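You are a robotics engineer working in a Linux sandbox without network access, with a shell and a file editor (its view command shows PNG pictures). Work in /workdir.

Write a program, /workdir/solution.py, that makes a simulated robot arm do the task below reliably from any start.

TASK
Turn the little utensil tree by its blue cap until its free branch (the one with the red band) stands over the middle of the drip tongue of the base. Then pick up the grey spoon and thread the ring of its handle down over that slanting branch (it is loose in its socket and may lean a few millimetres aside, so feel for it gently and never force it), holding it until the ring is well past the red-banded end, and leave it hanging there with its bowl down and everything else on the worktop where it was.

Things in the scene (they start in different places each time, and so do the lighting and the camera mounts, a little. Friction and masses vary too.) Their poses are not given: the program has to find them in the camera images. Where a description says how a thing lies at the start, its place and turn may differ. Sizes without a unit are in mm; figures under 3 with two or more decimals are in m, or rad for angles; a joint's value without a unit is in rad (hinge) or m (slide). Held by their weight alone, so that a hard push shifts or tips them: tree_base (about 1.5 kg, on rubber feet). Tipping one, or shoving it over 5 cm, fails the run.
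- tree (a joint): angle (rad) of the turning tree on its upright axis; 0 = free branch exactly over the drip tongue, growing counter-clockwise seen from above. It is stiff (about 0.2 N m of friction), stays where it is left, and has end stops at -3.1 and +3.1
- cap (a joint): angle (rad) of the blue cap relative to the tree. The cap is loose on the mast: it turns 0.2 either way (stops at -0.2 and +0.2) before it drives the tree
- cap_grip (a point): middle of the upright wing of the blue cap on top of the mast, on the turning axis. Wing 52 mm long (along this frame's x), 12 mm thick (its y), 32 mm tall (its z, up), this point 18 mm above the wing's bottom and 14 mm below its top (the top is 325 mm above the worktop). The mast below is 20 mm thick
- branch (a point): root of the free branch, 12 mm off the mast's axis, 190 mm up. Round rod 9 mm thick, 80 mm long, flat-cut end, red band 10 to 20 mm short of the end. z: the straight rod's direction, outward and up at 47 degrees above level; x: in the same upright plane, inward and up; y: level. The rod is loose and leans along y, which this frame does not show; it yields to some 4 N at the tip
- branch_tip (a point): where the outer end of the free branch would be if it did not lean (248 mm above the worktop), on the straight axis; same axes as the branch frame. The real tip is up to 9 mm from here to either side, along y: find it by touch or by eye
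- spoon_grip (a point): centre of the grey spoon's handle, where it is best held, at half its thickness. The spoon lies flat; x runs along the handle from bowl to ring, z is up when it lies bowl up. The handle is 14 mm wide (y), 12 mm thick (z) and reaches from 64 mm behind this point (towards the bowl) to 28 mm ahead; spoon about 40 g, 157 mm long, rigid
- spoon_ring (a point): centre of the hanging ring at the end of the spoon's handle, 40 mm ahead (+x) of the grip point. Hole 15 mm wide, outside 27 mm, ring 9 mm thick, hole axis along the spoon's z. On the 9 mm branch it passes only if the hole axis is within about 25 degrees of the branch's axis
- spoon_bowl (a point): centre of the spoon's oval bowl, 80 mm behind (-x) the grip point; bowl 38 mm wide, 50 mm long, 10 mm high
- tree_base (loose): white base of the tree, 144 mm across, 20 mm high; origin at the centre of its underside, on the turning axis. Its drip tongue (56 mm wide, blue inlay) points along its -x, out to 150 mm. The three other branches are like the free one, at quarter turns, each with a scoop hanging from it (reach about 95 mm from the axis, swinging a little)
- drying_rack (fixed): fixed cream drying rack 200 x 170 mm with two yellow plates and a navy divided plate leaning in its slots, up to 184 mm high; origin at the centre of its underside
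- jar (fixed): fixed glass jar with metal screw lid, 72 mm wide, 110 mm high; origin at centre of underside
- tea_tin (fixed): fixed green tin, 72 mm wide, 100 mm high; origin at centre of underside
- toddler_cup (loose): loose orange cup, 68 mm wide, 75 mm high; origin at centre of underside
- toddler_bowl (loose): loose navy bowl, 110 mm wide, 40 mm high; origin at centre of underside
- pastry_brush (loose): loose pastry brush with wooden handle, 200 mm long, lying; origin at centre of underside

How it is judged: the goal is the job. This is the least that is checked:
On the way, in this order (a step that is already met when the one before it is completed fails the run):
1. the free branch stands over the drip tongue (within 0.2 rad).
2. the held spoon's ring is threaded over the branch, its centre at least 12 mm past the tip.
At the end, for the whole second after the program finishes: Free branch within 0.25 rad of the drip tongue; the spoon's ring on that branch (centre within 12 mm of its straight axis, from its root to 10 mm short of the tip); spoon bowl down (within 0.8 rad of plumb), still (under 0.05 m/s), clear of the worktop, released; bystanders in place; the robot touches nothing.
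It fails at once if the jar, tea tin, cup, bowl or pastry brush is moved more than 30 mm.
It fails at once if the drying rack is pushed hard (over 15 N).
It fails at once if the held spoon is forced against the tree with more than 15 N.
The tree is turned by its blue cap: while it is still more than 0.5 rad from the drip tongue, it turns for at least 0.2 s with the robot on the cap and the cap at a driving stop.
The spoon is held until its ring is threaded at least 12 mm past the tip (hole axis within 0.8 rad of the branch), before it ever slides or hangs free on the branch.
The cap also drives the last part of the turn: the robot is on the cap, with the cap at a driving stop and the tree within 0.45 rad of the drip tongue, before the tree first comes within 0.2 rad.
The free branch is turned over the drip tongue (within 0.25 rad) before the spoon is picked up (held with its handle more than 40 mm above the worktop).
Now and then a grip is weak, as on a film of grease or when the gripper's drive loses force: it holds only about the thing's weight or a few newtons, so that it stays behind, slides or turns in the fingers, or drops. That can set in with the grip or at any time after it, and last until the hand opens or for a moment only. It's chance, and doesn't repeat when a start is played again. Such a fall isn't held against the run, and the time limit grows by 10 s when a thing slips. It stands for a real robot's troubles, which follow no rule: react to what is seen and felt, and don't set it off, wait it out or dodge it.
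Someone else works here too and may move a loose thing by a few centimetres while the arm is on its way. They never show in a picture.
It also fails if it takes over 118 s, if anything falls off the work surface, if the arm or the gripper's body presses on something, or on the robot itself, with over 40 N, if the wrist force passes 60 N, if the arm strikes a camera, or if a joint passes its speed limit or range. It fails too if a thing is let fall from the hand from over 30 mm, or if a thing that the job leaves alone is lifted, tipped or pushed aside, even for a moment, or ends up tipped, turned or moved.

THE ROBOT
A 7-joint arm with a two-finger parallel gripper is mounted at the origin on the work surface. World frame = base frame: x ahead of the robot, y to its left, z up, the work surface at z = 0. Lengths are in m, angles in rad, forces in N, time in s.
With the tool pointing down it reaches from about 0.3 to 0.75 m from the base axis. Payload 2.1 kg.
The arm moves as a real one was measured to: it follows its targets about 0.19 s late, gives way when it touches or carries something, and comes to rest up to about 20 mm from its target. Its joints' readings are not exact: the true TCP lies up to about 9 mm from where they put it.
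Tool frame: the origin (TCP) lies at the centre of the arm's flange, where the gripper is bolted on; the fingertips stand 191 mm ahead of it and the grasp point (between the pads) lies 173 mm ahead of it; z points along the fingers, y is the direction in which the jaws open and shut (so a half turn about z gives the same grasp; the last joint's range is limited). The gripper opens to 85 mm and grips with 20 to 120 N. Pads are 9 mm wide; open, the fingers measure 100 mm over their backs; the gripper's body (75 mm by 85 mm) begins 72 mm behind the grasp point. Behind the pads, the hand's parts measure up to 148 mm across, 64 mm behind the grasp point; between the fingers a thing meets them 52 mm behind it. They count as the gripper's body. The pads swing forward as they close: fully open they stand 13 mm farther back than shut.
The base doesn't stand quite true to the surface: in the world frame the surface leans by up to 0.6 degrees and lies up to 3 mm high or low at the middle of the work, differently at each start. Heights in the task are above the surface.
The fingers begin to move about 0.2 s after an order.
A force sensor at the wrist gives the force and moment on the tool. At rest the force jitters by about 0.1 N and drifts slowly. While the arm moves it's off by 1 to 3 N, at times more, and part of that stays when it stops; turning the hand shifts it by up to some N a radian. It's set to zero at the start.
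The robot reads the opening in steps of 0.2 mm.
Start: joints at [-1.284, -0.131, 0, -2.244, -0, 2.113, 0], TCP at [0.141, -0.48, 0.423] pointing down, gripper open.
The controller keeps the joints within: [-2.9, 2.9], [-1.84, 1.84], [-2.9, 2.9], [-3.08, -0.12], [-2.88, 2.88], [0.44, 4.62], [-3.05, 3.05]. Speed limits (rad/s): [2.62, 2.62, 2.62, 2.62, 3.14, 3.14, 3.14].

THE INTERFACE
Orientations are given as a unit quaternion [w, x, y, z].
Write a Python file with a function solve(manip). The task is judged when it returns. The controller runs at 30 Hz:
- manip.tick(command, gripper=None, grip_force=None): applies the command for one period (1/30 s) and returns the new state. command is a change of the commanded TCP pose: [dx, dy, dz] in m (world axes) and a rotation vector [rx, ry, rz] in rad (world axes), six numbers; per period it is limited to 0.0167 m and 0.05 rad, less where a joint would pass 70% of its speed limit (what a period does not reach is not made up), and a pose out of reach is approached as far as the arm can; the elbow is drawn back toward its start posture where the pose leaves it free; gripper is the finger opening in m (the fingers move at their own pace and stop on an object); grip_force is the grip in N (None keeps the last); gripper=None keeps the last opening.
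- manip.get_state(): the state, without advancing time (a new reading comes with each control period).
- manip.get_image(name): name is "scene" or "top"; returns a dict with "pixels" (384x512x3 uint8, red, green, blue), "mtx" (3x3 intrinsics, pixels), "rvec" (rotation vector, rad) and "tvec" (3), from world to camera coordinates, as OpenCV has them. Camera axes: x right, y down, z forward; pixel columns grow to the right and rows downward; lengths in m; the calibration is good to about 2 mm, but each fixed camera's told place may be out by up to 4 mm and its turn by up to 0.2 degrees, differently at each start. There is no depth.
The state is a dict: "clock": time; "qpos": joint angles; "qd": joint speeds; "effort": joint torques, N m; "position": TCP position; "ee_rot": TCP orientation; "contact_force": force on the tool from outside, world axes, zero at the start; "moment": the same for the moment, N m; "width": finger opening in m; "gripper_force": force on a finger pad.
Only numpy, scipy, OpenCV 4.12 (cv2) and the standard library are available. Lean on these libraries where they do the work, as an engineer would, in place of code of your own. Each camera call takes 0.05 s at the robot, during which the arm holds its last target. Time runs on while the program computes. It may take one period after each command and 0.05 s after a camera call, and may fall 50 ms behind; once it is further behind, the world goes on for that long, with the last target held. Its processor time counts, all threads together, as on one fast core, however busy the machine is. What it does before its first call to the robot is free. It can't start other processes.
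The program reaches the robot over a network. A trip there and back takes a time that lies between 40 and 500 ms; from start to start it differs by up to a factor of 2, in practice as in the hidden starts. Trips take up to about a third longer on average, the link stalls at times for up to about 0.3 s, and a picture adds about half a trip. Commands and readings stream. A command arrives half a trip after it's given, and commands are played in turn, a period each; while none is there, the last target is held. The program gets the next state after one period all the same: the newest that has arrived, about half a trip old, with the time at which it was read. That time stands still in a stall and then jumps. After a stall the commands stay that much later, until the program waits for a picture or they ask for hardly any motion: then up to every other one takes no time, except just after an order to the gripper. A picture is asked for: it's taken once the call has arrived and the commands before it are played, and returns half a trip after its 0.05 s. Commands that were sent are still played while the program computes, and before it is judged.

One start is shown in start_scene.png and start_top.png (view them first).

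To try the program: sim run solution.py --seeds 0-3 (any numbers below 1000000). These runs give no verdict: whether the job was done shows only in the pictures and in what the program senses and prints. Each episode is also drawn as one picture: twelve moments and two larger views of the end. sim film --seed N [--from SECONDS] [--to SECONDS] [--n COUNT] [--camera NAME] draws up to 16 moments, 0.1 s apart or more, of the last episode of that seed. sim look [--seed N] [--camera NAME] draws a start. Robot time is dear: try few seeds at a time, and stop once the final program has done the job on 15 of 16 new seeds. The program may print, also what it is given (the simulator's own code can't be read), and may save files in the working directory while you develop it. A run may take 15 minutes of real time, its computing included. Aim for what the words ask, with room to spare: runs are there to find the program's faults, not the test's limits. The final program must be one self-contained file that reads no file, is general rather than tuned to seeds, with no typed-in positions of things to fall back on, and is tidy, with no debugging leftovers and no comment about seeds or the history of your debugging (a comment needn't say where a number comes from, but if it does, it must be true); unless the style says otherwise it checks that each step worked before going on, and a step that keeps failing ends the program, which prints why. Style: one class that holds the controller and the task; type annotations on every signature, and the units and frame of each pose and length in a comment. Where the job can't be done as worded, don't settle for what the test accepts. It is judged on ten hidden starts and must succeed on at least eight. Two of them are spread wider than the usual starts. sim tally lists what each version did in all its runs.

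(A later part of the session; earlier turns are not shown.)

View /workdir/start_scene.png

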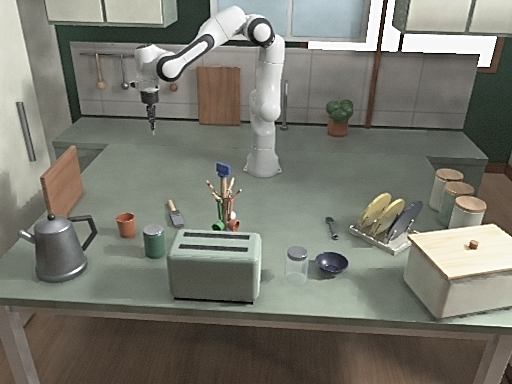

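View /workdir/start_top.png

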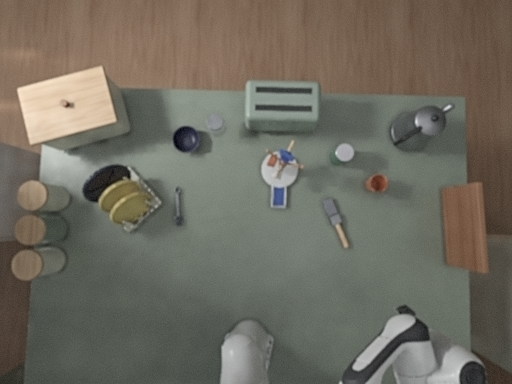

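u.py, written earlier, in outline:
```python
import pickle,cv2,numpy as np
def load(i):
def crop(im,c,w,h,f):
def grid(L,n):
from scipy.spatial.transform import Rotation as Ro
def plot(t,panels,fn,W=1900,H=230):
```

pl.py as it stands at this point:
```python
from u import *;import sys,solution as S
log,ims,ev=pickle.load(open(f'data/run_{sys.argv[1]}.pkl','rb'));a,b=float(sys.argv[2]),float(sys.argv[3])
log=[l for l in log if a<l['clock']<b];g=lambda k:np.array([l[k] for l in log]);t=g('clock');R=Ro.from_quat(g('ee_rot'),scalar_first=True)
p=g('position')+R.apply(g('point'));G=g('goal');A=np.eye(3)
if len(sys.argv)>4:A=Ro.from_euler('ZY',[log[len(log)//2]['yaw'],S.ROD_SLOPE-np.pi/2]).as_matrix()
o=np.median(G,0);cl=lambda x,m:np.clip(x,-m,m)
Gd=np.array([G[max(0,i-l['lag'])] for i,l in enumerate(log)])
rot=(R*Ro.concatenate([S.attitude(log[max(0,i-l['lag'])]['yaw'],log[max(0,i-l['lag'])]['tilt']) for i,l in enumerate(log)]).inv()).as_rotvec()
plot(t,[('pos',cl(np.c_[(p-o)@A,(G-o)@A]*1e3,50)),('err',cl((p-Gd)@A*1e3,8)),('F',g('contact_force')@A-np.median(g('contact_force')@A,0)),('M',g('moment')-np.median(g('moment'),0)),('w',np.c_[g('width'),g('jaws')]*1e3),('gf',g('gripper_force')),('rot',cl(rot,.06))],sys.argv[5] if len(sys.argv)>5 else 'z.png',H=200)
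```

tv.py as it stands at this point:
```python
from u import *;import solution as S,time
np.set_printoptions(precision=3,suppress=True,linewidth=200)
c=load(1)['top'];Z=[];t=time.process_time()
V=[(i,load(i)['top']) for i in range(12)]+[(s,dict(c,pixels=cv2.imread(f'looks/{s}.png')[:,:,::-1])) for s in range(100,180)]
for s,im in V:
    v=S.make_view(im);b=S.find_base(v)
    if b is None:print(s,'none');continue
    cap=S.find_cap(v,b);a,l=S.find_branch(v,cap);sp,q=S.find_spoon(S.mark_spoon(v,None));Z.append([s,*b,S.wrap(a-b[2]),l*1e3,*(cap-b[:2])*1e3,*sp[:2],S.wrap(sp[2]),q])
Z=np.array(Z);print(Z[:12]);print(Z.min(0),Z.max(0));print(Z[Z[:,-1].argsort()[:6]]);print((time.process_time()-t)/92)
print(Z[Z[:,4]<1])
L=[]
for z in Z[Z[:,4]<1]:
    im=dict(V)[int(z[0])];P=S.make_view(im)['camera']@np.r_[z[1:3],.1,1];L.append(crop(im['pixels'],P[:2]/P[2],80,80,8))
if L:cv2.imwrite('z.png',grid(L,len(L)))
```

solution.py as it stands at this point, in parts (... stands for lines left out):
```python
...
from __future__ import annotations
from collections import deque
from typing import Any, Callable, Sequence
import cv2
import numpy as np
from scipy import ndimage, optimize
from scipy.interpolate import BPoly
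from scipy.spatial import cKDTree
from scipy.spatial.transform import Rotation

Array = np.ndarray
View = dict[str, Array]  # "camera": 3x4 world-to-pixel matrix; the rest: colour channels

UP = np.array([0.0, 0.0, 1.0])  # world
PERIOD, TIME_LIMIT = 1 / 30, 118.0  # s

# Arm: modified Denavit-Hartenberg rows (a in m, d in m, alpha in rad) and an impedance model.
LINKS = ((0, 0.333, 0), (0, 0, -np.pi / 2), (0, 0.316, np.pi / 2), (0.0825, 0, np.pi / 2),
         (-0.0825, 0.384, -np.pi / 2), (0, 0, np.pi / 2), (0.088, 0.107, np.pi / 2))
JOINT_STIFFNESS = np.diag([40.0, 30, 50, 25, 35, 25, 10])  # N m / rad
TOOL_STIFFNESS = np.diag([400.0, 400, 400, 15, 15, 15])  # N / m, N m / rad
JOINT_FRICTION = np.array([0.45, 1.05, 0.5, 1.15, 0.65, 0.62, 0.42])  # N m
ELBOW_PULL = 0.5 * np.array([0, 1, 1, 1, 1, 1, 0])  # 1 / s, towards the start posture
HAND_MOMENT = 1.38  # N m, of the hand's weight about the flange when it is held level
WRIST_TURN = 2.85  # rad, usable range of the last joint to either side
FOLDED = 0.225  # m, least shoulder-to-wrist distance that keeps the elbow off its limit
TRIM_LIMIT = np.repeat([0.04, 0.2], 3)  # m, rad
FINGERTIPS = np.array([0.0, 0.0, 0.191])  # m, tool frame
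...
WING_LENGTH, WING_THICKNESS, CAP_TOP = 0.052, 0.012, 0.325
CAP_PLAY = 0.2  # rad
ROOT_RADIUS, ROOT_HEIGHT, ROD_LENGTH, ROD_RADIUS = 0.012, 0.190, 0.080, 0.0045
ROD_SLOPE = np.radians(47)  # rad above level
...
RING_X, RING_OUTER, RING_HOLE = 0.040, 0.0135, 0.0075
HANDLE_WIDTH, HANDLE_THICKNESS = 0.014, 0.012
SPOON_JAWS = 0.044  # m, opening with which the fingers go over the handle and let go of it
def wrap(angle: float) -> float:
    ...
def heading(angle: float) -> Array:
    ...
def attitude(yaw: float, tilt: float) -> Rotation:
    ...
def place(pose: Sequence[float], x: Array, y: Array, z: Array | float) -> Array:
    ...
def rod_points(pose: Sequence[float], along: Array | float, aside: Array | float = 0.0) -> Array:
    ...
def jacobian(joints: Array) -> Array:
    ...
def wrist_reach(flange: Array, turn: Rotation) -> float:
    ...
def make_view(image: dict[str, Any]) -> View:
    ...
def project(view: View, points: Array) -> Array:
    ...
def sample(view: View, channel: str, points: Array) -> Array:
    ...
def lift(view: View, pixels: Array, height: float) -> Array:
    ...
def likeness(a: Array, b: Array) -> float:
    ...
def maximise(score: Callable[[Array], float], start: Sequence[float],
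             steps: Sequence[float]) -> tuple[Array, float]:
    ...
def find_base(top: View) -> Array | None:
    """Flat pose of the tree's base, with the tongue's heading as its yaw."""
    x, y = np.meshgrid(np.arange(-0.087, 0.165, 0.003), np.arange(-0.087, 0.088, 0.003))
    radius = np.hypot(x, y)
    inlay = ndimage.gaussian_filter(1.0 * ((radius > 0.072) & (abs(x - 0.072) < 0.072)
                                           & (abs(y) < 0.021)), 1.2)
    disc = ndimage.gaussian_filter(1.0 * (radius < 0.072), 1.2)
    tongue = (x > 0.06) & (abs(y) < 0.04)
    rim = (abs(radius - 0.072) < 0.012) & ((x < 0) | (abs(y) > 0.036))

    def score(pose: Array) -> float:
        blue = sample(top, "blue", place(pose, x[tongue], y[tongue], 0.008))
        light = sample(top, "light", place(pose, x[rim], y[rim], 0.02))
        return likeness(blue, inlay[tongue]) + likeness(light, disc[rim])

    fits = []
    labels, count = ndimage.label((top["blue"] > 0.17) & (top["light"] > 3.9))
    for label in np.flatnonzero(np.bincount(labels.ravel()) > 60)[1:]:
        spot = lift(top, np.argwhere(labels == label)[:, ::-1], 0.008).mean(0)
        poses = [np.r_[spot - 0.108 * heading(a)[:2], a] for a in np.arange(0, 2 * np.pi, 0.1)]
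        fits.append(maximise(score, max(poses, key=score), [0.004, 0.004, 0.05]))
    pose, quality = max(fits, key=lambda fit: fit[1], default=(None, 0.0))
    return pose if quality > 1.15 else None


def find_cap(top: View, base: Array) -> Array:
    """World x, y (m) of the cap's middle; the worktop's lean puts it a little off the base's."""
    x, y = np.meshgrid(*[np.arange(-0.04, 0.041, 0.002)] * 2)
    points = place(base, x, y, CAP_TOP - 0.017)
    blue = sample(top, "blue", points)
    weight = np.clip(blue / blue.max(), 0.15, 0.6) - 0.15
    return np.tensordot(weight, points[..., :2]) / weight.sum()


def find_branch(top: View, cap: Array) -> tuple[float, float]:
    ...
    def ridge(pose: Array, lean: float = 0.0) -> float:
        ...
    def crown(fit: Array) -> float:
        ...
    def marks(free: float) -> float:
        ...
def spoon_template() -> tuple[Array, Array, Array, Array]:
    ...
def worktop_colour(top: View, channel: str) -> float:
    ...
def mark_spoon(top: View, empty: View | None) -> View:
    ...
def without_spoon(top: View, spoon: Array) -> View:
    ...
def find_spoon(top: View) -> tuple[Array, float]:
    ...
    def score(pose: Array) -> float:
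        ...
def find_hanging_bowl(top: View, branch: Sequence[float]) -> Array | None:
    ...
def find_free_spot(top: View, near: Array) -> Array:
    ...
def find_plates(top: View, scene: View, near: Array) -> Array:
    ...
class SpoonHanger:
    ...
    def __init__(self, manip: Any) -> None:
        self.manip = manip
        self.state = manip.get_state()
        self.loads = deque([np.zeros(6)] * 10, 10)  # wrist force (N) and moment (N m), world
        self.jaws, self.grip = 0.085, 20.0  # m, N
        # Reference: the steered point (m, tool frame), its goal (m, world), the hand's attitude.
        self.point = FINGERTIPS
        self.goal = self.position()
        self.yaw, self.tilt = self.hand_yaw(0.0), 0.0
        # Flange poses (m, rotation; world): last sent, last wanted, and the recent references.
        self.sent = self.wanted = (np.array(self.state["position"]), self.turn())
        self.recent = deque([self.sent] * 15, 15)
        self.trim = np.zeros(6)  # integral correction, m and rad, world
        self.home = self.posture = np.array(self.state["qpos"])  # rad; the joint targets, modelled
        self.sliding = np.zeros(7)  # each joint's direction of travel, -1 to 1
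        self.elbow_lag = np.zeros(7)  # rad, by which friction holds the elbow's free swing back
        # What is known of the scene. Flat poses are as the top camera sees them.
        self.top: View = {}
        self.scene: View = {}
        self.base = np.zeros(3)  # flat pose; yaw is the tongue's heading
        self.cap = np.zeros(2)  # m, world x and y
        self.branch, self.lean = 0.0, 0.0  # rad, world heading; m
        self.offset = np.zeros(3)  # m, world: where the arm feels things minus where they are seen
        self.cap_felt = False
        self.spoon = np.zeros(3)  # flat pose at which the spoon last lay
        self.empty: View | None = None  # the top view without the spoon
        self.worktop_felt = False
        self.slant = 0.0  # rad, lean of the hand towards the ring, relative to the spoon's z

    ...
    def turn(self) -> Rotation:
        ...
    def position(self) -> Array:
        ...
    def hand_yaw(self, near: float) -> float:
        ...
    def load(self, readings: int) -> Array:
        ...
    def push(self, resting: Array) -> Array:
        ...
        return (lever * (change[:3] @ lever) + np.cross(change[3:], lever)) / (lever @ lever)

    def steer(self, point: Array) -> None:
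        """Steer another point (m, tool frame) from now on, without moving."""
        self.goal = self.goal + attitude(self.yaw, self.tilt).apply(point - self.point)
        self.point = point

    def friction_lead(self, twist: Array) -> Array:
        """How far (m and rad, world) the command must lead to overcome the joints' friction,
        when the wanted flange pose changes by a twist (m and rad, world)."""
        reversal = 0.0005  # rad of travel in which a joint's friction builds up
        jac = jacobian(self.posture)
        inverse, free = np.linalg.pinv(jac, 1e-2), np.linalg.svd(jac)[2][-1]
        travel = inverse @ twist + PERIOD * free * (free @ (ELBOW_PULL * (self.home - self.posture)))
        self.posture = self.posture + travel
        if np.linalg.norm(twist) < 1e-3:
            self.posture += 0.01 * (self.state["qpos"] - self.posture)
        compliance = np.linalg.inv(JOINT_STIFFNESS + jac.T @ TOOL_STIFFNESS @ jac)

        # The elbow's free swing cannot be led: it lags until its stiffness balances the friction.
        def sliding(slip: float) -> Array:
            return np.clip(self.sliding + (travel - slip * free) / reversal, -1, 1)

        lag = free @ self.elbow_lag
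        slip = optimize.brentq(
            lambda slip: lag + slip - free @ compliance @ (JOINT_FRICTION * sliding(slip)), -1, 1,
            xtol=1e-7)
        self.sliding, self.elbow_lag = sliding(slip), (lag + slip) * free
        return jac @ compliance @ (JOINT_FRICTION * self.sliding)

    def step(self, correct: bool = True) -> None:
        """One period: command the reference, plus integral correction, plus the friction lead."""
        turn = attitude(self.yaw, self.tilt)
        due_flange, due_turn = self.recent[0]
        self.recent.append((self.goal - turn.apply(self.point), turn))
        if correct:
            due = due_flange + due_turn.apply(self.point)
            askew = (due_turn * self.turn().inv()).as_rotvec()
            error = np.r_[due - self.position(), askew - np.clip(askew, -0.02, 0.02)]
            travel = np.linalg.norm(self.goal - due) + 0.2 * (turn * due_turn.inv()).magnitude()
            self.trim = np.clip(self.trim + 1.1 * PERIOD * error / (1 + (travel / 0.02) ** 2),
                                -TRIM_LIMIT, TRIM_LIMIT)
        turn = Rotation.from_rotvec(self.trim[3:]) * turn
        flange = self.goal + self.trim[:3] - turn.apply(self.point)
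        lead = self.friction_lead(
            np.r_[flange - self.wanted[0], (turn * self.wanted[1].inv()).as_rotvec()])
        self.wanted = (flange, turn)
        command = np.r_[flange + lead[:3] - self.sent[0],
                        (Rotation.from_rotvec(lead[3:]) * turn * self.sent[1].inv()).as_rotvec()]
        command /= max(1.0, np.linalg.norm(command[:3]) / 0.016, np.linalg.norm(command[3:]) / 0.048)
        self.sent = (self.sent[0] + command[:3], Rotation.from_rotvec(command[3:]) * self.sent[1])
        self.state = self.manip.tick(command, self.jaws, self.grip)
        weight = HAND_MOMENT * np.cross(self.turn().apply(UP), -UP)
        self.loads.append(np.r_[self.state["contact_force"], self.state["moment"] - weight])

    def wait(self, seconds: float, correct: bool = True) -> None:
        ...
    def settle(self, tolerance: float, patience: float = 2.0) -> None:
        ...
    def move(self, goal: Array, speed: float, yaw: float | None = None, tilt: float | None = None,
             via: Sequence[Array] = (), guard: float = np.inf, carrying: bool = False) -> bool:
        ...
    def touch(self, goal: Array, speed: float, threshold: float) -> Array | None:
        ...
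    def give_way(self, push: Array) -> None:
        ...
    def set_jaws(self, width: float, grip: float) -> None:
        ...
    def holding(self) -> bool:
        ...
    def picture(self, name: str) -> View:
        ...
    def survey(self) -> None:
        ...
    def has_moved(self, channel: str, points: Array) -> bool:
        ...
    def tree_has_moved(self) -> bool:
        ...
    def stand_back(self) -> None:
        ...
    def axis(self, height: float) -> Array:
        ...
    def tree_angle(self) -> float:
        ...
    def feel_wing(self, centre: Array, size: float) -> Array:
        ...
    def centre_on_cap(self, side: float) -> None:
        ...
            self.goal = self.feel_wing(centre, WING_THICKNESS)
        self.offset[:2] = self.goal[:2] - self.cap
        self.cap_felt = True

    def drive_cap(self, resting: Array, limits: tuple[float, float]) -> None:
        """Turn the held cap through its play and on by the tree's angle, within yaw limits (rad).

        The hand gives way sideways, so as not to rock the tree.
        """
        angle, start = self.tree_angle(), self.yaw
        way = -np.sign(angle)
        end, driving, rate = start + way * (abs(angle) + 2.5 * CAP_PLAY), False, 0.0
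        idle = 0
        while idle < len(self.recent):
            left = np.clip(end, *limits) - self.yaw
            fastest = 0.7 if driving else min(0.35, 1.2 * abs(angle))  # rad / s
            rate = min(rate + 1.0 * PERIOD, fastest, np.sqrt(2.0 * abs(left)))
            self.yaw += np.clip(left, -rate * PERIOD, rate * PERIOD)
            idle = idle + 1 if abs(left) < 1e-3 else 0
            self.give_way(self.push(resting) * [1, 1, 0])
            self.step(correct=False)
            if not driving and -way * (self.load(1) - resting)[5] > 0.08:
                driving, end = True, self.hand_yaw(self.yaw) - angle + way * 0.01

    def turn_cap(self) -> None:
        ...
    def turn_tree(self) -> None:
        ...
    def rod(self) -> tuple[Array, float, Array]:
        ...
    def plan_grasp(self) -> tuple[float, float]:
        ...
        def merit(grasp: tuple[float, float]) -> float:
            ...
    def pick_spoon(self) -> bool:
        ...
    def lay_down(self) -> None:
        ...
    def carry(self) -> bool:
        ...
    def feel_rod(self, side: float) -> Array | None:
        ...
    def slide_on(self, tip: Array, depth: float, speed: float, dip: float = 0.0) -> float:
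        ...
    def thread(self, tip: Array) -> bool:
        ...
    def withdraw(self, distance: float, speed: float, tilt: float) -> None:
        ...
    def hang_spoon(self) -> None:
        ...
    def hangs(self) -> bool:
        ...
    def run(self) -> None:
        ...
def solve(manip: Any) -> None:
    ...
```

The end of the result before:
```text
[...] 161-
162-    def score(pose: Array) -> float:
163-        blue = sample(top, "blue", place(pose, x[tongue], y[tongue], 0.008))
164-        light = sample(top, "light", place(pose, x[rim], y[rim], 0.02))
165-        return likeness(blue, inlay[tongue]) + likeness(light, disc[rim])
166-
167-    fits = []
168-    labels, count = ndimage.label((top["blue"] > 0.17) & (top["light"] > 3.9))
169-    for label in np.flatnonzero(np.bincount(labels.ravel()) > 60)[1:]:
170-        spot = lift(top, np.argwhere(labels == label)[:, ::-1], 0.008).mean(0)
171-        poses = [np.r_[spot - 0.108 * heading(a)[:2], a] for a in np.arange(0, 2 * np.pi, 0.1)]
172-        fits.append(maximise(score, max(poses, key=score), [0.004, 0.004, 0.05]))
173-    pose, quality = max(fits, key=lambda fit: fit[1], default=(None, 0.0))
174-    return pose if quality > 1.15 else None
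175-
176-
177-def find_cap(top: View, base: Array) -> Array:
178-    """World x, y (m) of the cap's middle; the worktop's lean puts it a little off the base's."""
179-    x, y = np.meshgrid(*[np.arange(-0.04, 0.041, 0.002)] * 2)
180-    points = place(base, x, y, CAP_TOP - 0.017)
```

```bash
cd /workdir; cat > ed.py <<'E'
exec(open('ed1.py').read())
between('    inlay = ndimage','def find_cap','''    inlay = (radius > 0.072) & (abs(x - 0.072) < 0.072) & (abs(y) < 0.021)
    white = ((radius < 0.072) | ((abs(x - 0.075) < 0.075) & (abs(y) < 0.028))) & ~inlay
    inlay, white = (ndimage.gaussian_filter(1.0 * part, 1.2) for part in (inlay, white))
    tongue = (x > 0.06) & (abs(y) < 0.04)
    rim = (abs(radius - 0.072) < 0.012) & ~tongue

    def score(pose: Array) -> float:
        """The blue inlay, its white border and the round rim must all fit."""
        flat, raised = place(pose, x[tongue], y[tongue], 0.008), place(pose, x[rim], y[rim], 0.02)
        return (likeness(sample(top, "blue", flat), inlay[tongue])
                + likeness(sample(top, "light", flat), white[tongue])
                + likeness(sample(top, "light", raised), white[rim])) / 3

    fits = []
    labels, _ = ndimage.label((top["blue"] > 0.17) & (top["light"] > 3.9))
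    for label in np.flatnonzero(np.bincount(labels.ravel()) > 60)[1:]:
        spot = lift(top, np.argwhere(labels == label)[:, ::-1], 0.008).mean(0)
        for half_turn in np.arange(0, 2 * np.pi, 0.05).reshape(2, -1):
            poses = [np.r_[spot - 0.108 * heading(yaw)[:2], yaw] for yaw in half_turn]
            fits.append(maximise(score, max(poses, key=score), [0.004, 0.004, 0.05]))
    DBG.append(sorted(f[1] for f in fits)[::-1][:2])
    pose, quality = max(fits, key=lambda fit: fit[1], default=(None, 0.0))
    return pose if quality > 0.55 else None


''')
rep('PERIOD, TIME','DBG=[]\nPERIOD, TIME')
rep('''        self.trim = np.zeros(6)''','''        self.press = 0.0  # N, with which the hand bears down
        self.trim = np.zeros(6)''')
rep('''        """How far (m and rad, world) the command must lead to overcome the joints' friction,
        when the wanted flange pose changes by a twist (m and rad, world)."""''','''        """How far (m and rad, world) the command must lead to overcome the joints' friction and
        to bear down, when the wanted flange pose changes by a twist (m and rad, world)."""''')
rep('return jac @ compliance @ (JOINT_FRICTION * self.sliding)','return jac @ compliance @ (JOINT_FRICTION * self.sliding - self.press * jac[2])')
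rep('friction_lead','lead')
rep('''        The hand gives way sideways, so as not to rock the tree.
''','''        The hand bears down and gives way sideways, so that the base keeps its footing.
''')
rep('''            self.give_way(self.push(resting) * [1, 1, 0])
''','''            self.press = min(self.press + 25 * PERIOD, 16.0)
            self.give_way(self.push(resting) * [1, 1, 0])
''')
rep('''self.hand_yaw(self.yaw) - angle + way * 0.01
''','''self.hand_yaw(self.yaw) - angle + way * 0.03
        while self.press > 0:
            self.press = max(self.press - 60 * PERIOD, 0.0)
            self.step(correct=False)
''')
rep('''        while idle < len(self.recent):''','''        while idle < (6 if driving else len(self.recent)):''')
open('solution.py','w').write(s)
E
python3 ed.py; cat > tb.py <<'E'
from u import *;import solution as S,glob
np.set_printoptions(precision=2,suppress=True,linewidth=200)
c=load(1)['top']
V=[load(i)['top'] for i in range(12)]+[dict(c,pixels=cv2.imread(f'looks/{s}.png')[:,:,::-1]) for s in range(100,180)]
for f in glob.glob('data/run_*'):V+=[i[1] for i in pickle.load(open(f,'rb'))[1] if i[0]=='top']
B=np.array([S.find_base(S.make_view(i)) for i in V]);D=np.array(S.DBG);print(np.sort(D[:,0])[:10],np.sort(D[:,1])[-10:],B.min(0),B.max(0),np.sort(D[:,0]-D[:,1])[:5])
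E
python3 tb.py; sh dev.sh 3-4; python3 pl.py 372 16 27; cp z.png z2.png; python3 pl.py 998182 16 27
```

View /workdir/z.png

```text
[0.61 0.76 0.76 0.77 0.77 0.78 0.79 0.79 0.79 0.8 ] [0.86 0.87 0.87 0.87 0.87 0.87 0.89 0.89 0.89 0.9 ] [ 0.46 -0.3   2.39] [0.7  0.03 3.39] [0. 0. 0. 0. 0.]
seed 3: ran (78.51 s, 1.68 s of it while the program computed)
  peaks (forces smoothed over 0.04 s; joint_speed as a share of its limit): {'wrist_N': 16.29, 'joint_speed': 0.64}; upsets: ['spoon was moved 25 mm at 31.2 s']
  printed:
    [0.0-0.9] survey  base [ 0.6662 -0.2611  3.1243] ang 1.134 lean 0.0005 lag 15
    DBG moved blue [0.     0.0002] 0.9954344034194946
    [4.5-5.1] has_moved False 
    [7.2-17.9] centre_on_cap  off [ 0.0019 -0.0054  0.    ] spoon [0. 0. 0.] pt [0.    0.    0.191]
    [20.2-23.7] drive_cap  
    [0.9-25.2] turn_cap  
    [27.8-28.9] survey  base [ 0.6668 -0.2613  3.1108] ang 0.045 lean 0.0040 lag 15
    the free branch stands +0.05 rad from the tongue
    [28.9-28.9] plan_grasp (np.float64(0.2617993877991494), 0.056) 
    DBG moved grey [0.0062 0.0204] 0.4773653745651245
    [32.9-33.4] has_moved True 
    the spoon was moved
    [28.9-33.4] pick_spoon False off [ 0.0019 -0.0054  0.    ] spoon [0.5569 0.2087 6.213 ] pt [0.    0.    0.191]
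    [35.6-36.7] survey  base [ 0.6669 -0.2613  3.1108] ang 0.040 lean 0.0036 lag 16
    [36.7-36.7] plan_grasp (np.float64(0.2617993877991494), 0.056) 
    DBG moved grey [0.0001 0.    ] 0.9712085723876953
    [40.6-41.2] has_moved False 
    [36.7-46.7] pick_spoon True off [ 0.0019 -0.0054  0.0015] spoon [0.5444 0.2303 6.2195] pt [0.0521 0.     0.174 ]
    [46.7-51.6] carry True 
    DBG moved blue [-0.0018 -0.0004] 0.9837957620620728
    [51.6-52.2] has_moved False 
    DBG rod [0.8544 5.5982]
    [52.2-60.3] feel_rod [ 0.6008 -0.2663  0.2506] 
    [62.7-66.6] slide_on 0.028466268963118158 
    DBG caught -0.002516112532737006
    [68.3-70.3] slide_on 0.0552622138806441 
    the ring is 55 mm past the tip
    [60.3-70.3] thread True 
    [46.7-72.2] hang_spoon  
    [74.6-75.7] survey  base [ 0.6668 -0.2618  3.107 ] ang 0.036 lean 0.0049 lag 15
    DBG bowl 1.1103377 0.05050819334083819 0.003075749316375656
    DBG bowl 1.1042234 0.0503874674908487 0.0035038161506437985
    DBG bowl 1.1016768 0.05019212687842721 0.003299583494047931
    [75.7-77.0] hangs True 
    the spoon hangs on the free branch, +0.04 rad from the tongue
    log 372
seed 4: ran (67.13 s, 1.07 s of it while the program computed)
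  peaks (forces smoothed over 0.04 s; joint_speed as a share of its limit): {'wrist_N': 17.16, 'joint_speed': 0.69}
  printed:
    [0.0-0.9] survey  base [ 0.5658 -0.0177  2.7048] ang 1.883 lean 0.0017 lag 15
    DBG moved blue [0.0001 0.    ] 0.998693585395813
    [4.8-5.5] has_moved False 
    [7.6-18.4] centre_on_cap  off [ 0.0074 -0.0034  0.    ] spoon [0. 0. 0.] pt [0.    0.    0.191]
    [20.7-25.3] drive_cap  
    [0.9-26.9] turn_cap  
    [28.5-29.6] survey  base [ 0.5658 -0.0174  2.6976] ang -0.005 lean 0.0064 lag 15
    the free branch stands -0.01 rad from the tongue
    [29.6-29.6] plan_grasp (np.float64(0.2617993877991494), 0.056) 
    DBG moved grey [ 0.0001 -0.0003] 0.9490196704864502
    [33.1-33.7] has_moved False 
    [29.6-38.8] pick_spoon True off [ 0.0074 -0.0034  0.0065] spoon [0.4707 0.1995 0.2255] pt [ 0.0531 -0.      0.1733]
    [38.8-41.7] carry True 
    DBG moved blue [ 0.0001 -0.0001] 0.9986105561256409
    [41.7-42.4] has_moved False 
    DBG rod [0.1975 3.1748]
    [42.4-50.2] feel_rod [0.514  0.0064 0.2551] 
    [52.3-56.2] slide_on 0.028546814121504907 
    DBG caught -0.00344052594873588
    [57.9-60.0] slide_on 0.05269525748226239 
    the ring is 53 mm past the tip
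    [50.2-60.0] thread True 
    [38.8-61.8] hang_spoon  
    [63.1-64.3] survey  base [ 0.566  -0.0175  2.6959] ang 0.004 lean 0.0089 lag 16
    DBG bowl 0.7133143 0.05192318419320489 0.014835104460855812
    DBG bowl 0.7163474 0.05181525278264186 0.014765120781175922
    DBG bowl 0.71210676 0.05187174729134446 0.014817234712818903
    [64.3-65.6] hangs True 
    the spoon hangs on the free branch, +0.00 rad from the tongue
    log 998182
seed 3 drawn, picture: /workdir/pics/film_24_3.png
seed 4 drawn, picture: /workdir/pics/film_24_4.png
2 run
```

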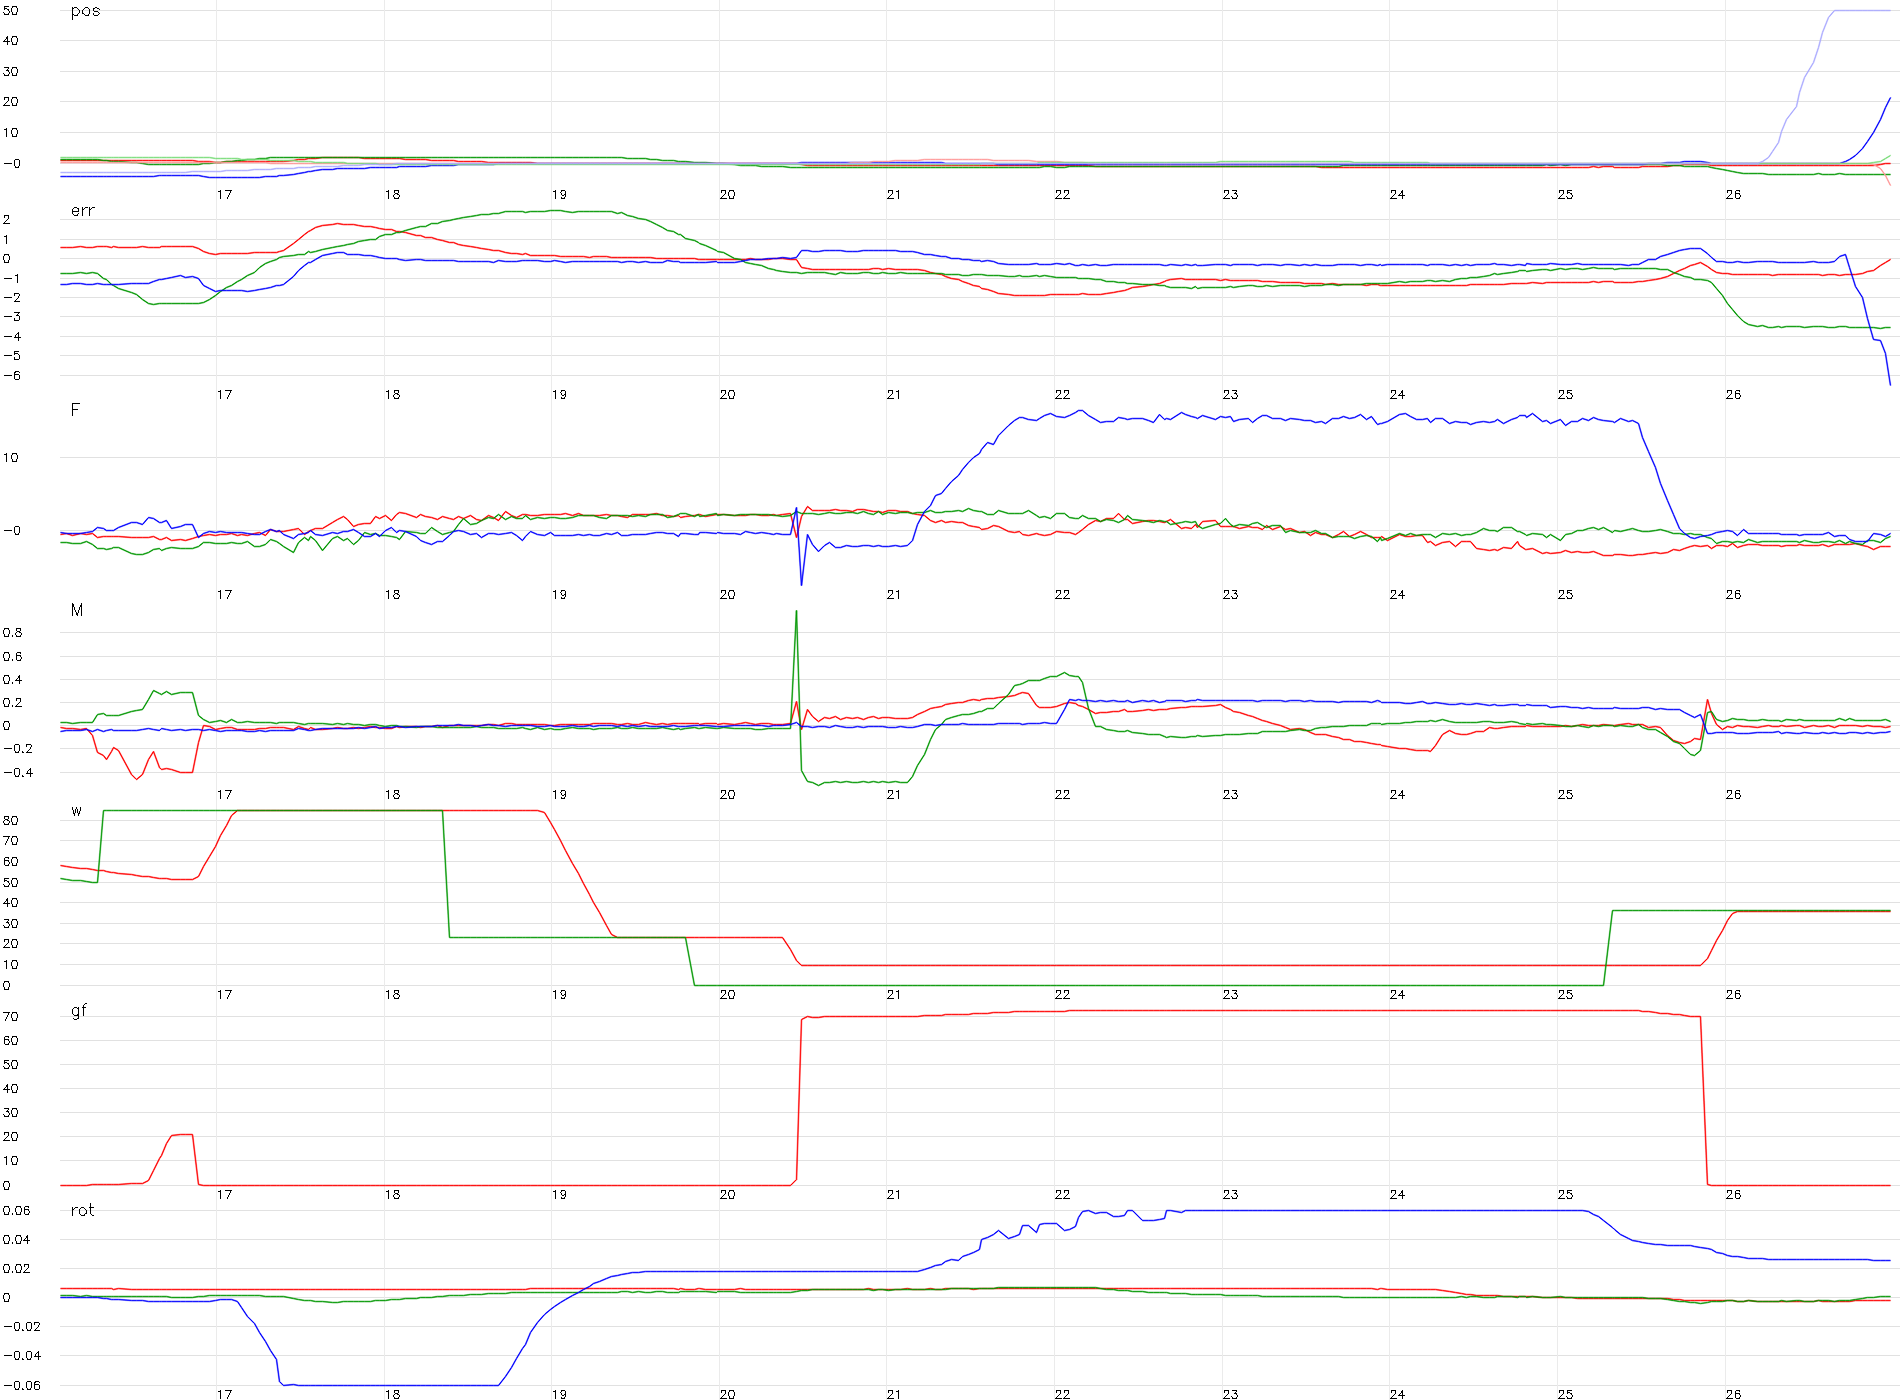

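```bash
cd /workdir; echo 'r=np.hypot(Z[:,1],Z[:,2]);print(np.c_[Z,r][r.argsort()[:5]])' >> tv.py; python3 tv.py | tail -5; cat > dev.sh <<'E'
cat solution.py devtail.py > dev.py; sim run dev.py --seeds $1 | grep -v -E "DBG (moved|bowl)|has_moved False|carry True|turn_cap|hangs True"
E
sh dev.sh 172,150,104,11
```

```text
[[155.      0.464   0.027   3.113   1.395  -3.966  -0.26   -7.055   0.561   0.275  -0.1     0.967   0.465]
 [167.      0.461  -0.116   2.77    2.106  -1.313  -1.85   -0.241   0.419   0.284   0.268   0.974   0.476]
 [150.      0.496  -0.014   2.87    1.977   3.696  -4.153  -4.651   0.534   0.138   0.164   0.967   0.496]
 [161.      0.489  -0.109   2.852   1.835   8.351  -4.121  -0.6     0.596   0.201   0.323   0.957   0.501]
 [  5.      0.51    0.02    2.869   1.147  -1.558  -1.504  -4.533   0.47    0.163   0.039   0.949   0.51 ]]
seed 172: ran (85.57 s, 2.5 s of it while the program computed)
  peaks (forces smoothed over 0.04 s; joint_speed as a share of its limit): {'wrist_N': 16.21, 'joint_speed': 0.59}; upsets: ['spoon was moved 19 mm at 32.3 s']
  printed:
    [0.0-0.7] survey  base [ 0.5553 -0.1099  2.8894] ang 1.684 lean 0.0008 lag 13
    [7.3-20.3] centre_on_cap  off [ 0.0007 -0.0086  0.    ] spoon [0. 0. 0.] pt [0.    0.    0.191]
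    [21.7-26.0] drive_cap  
    [29.2-30.2] survey  base [ 0.5549 -0.1103  2.8807] ang 0.018 lean -0.0003 lag 13
    the free branch stands +0.02 rad from the tongue
    [30.2-30.2] plan_grasp (np.float64(0.20943951023931956), 0.072) 
    [33.8-34.3] has_moved True 
    the spoon was moved
    [30.2-34.3] pick_spoon False off [ 0.0007 -0.0086  0.    ] spoon [0.5474 0.0563 5.4572] pt [0.    0.    0.191]
    [36.3-37.1] survey  base [ 0.555  -0.1103  2.8805] ang 0.019 lean -0.0001 lag 13
    [37.1-37.1] plan_grasp (np.float64(0.5235987755982988), 0.05) 
    the fingers did not reach the worktop
    [37.1-46.2] pick_spoon False off [ 0.0007 -0.0086  0.    ] spoon [0.5644 0.0661 5.4571] pt [0.    0.    0.191]
    [48.6-49.8] survey  base [ 0.5551 -0.1106  2.8778] ang 0.121 lean 0.0007 lag 14
    [49.8-49.8] plan_grasp (np.float64(0.47123889803846897), 0.056) 
    [49.8-59.0] pick_spoon True off [ 0.0007 -0.0086  0.0015] spoon [0.5636 0.0668 5.4637] pt [0.0492 0.     0.1626]
    DBG rod [0.0022 3.2106]
    [62.5-70.5] feel_rod [ 0.4904 -0.1062  0.25  ] 
    [71.6-75.4] slide_on 0.02817793747428854 
    DBG caught 0.0006663907598691424
    [76.8-78.8] slide_on 0.05470239680681631 
    the ring is 55 mm past the tip
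    [70.5-78.8] thread True 
    [59.0-80.6] hang_spoon  
    [82.1-83.0] survey  base [ 0.555  -0.1107  2.877 ] ang 0.117 lean -0.0044 lag 13
    the spoon hangs on the free branch, +0.12 rad from the tongue
    log 26870
seed 150: ran (64.95 s, 1.3 s of it while the program computed)
  peaks (forces smoothed over 0.04 s; joint_speed as a share of its limit): {'wrist_N': 16.61, 'joint_speed': 0.58}
  printed:
    [0.0-0.6] survey  base [ 0.4839 -0.0223  2.9061] ang 1.968 lean 0.0057 lag 12
    [7.5-18.0] centre_on_cap  off [ 0.0061 -0.0037  0.    ] spoon [0. 0. 0.] pt [0.    0.    0.191]
    [19.6-24.4] drive_cap  
    [27.2-28.0] survey  base [ 0.4848 -0.0219  2.8792] ang -0.004 lean 0.0061 lag 12
    the free branch stands -0.00 rad from the tongue
    [28.0-28.0] plan_grasp (np.float64(0.47123889803846897), 0.056) 
    [28.0-37.1] pick_spoon True off [ 0.0061 -0.0037  0.0032] spoon [0.5161 0.1289 0.1877] pt [ 0.0489 -0.      0.1629]
    DBG rod [3.5502 1.2635]
    [40.9-49.6] feel_rod [ 0.4285 -0.0106  0.2541] 
    [51.5-55.3] slide_on 0.02839758708592509 
    DBG caught -0.0033829858008564864
    [57.0-58.9] slide_on 0.05496353725204005 
    the ring is 55 mm past the tip
    [49.6-58.9] thread True 
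    [37.1-60.7] hang_spoon  
    [61.8-62.5] survey  base [ 0.484  -0.0217  2.8782] ang 0.002 lean 0.0075 lag 12
    the spoon hangs on the free branch, +0.00 rad from the tongue
    log 981970
seed 104: ran (66.17 s, 1.3 s of it while the program computed)
  peaks (forces smoothed over 0.04 s; joint_speed as a share of its limit): {'wrist_N': 16.55, 'joint_speed': 0.7}
  printed:
    [0.0-0.7] survey  base [ 0.5898 -0.1298  2.7551] ang 1.587 lean 0.0055 lag 12
    [7.1-17.0] centre_on_cap  off [ 0.0063 -0.0073  0.    ] spoon [0. 0. 0.] pt [0.    0.    0.191]
    [19.4-23.7] drive_cap  
    [27.1-28.1] survey  base [ 0.5893 -0.1303  2.7492] ang -0.001 lean 0.0027 lag 13
    the free branch stands -0.00 rad from the tongue
    [28.1-28.1] plan_grasp (np.float64(0.15707963267948966), 0.072) 
    [28.1-37.5] pick_spoon True off [ 0.0063 -0.0073  0.0053] spoon [0.4531 0.3185 5.935 ] pt [0.0704 0.     0.1763]
    DBG rod [-3.8636  5.7217]
    [42.3-49.7] feel_rod [ 0.534  -0.1103  0.2512] 
    [51.8-55.6] slide_on 0.028498684357168187 
    DBG caught -0.0026465588982887717
    [57.2-59.2] slide_on 0.05203882381125333 
    the ring is 52 mm past the tip
    [49.7-59.2] thread True 
    [37.5-61.0] hang_spoon  
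    [62.6-63.5] survey  base [ 0.5894 -0.1302  2.75  ] ang -0.010 lean -0.0002 lag 12
    the spoon hangs on the free branch, -0.01 rad from the tongue
    log 979755
seed 11: ran (67.88 s, 1.33 s of it while the program computed)
  peaks (forces smoothed over 0.04 s; joint_speed as a share of its limit): {'wrist_N': 16.64, 'joint_speed': 0.55}
  printed:
    [0.0-0.7] survey  base [ 0.5365 -0.2433  2.6989] ang 1.264 lean -0.0018 lag 13
    [6.8-17.1] centre_on_cap  off [ 0.007  -0.0061  0.    ] spoon [0. 0. 0.] pt [0.    0.    0.191]
    [18.9-22.5] drive_cap  
    [26.1-27.1] survey  base [ 0.5369 -0.2432  2.687 ] ang -0.008 lean -0.0036 lag 14
    the free branch stands -0.01 rad from the tongue
    [27.1-27.1] plan_grasp (np.float64(0.2617993877991494), 0.056) 
    [27.1-37.1] pick_spoon True off [ 0.007  -0.0061 -0.0007] spoon [0.4666 0.3509 0.1285] pt [0.0527 0.     0.1739]
    DBG rod [0.2643 5.6316]
    [43.0-50.8] feel_rod [ 0.4884 -0.2117  0.248 ] 
    [52.9-56.7] slide_on 0.02855459636901854 
    DBG caught -0.0024847444686053525
    [58.5-60.5] slide_on 0.05252263203645317 
    the ring is 53 mm past the tip
    [50.8-60.5] thread True 
    [37.1-62.3] hang_spoon  
    [64.1-65.2] survey  base [ 0.5369 -0.2434  2.6855] ang -0.013 lean -0.0047 lag 13
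    the spoon hangs on the free branch, -0.01 rad from the tongue
    log 12007
seed 11 drawn, picture: /workdir/pics/film_28_11.png
seed 104 drawn, picture: /workdir/pics/film_28_104.png
seed 150 drawn, picture: /workdir/pics/film_28_150.png
seed 172 drawn, picture: /workdir/pics/film_28_172.png
4 run
```

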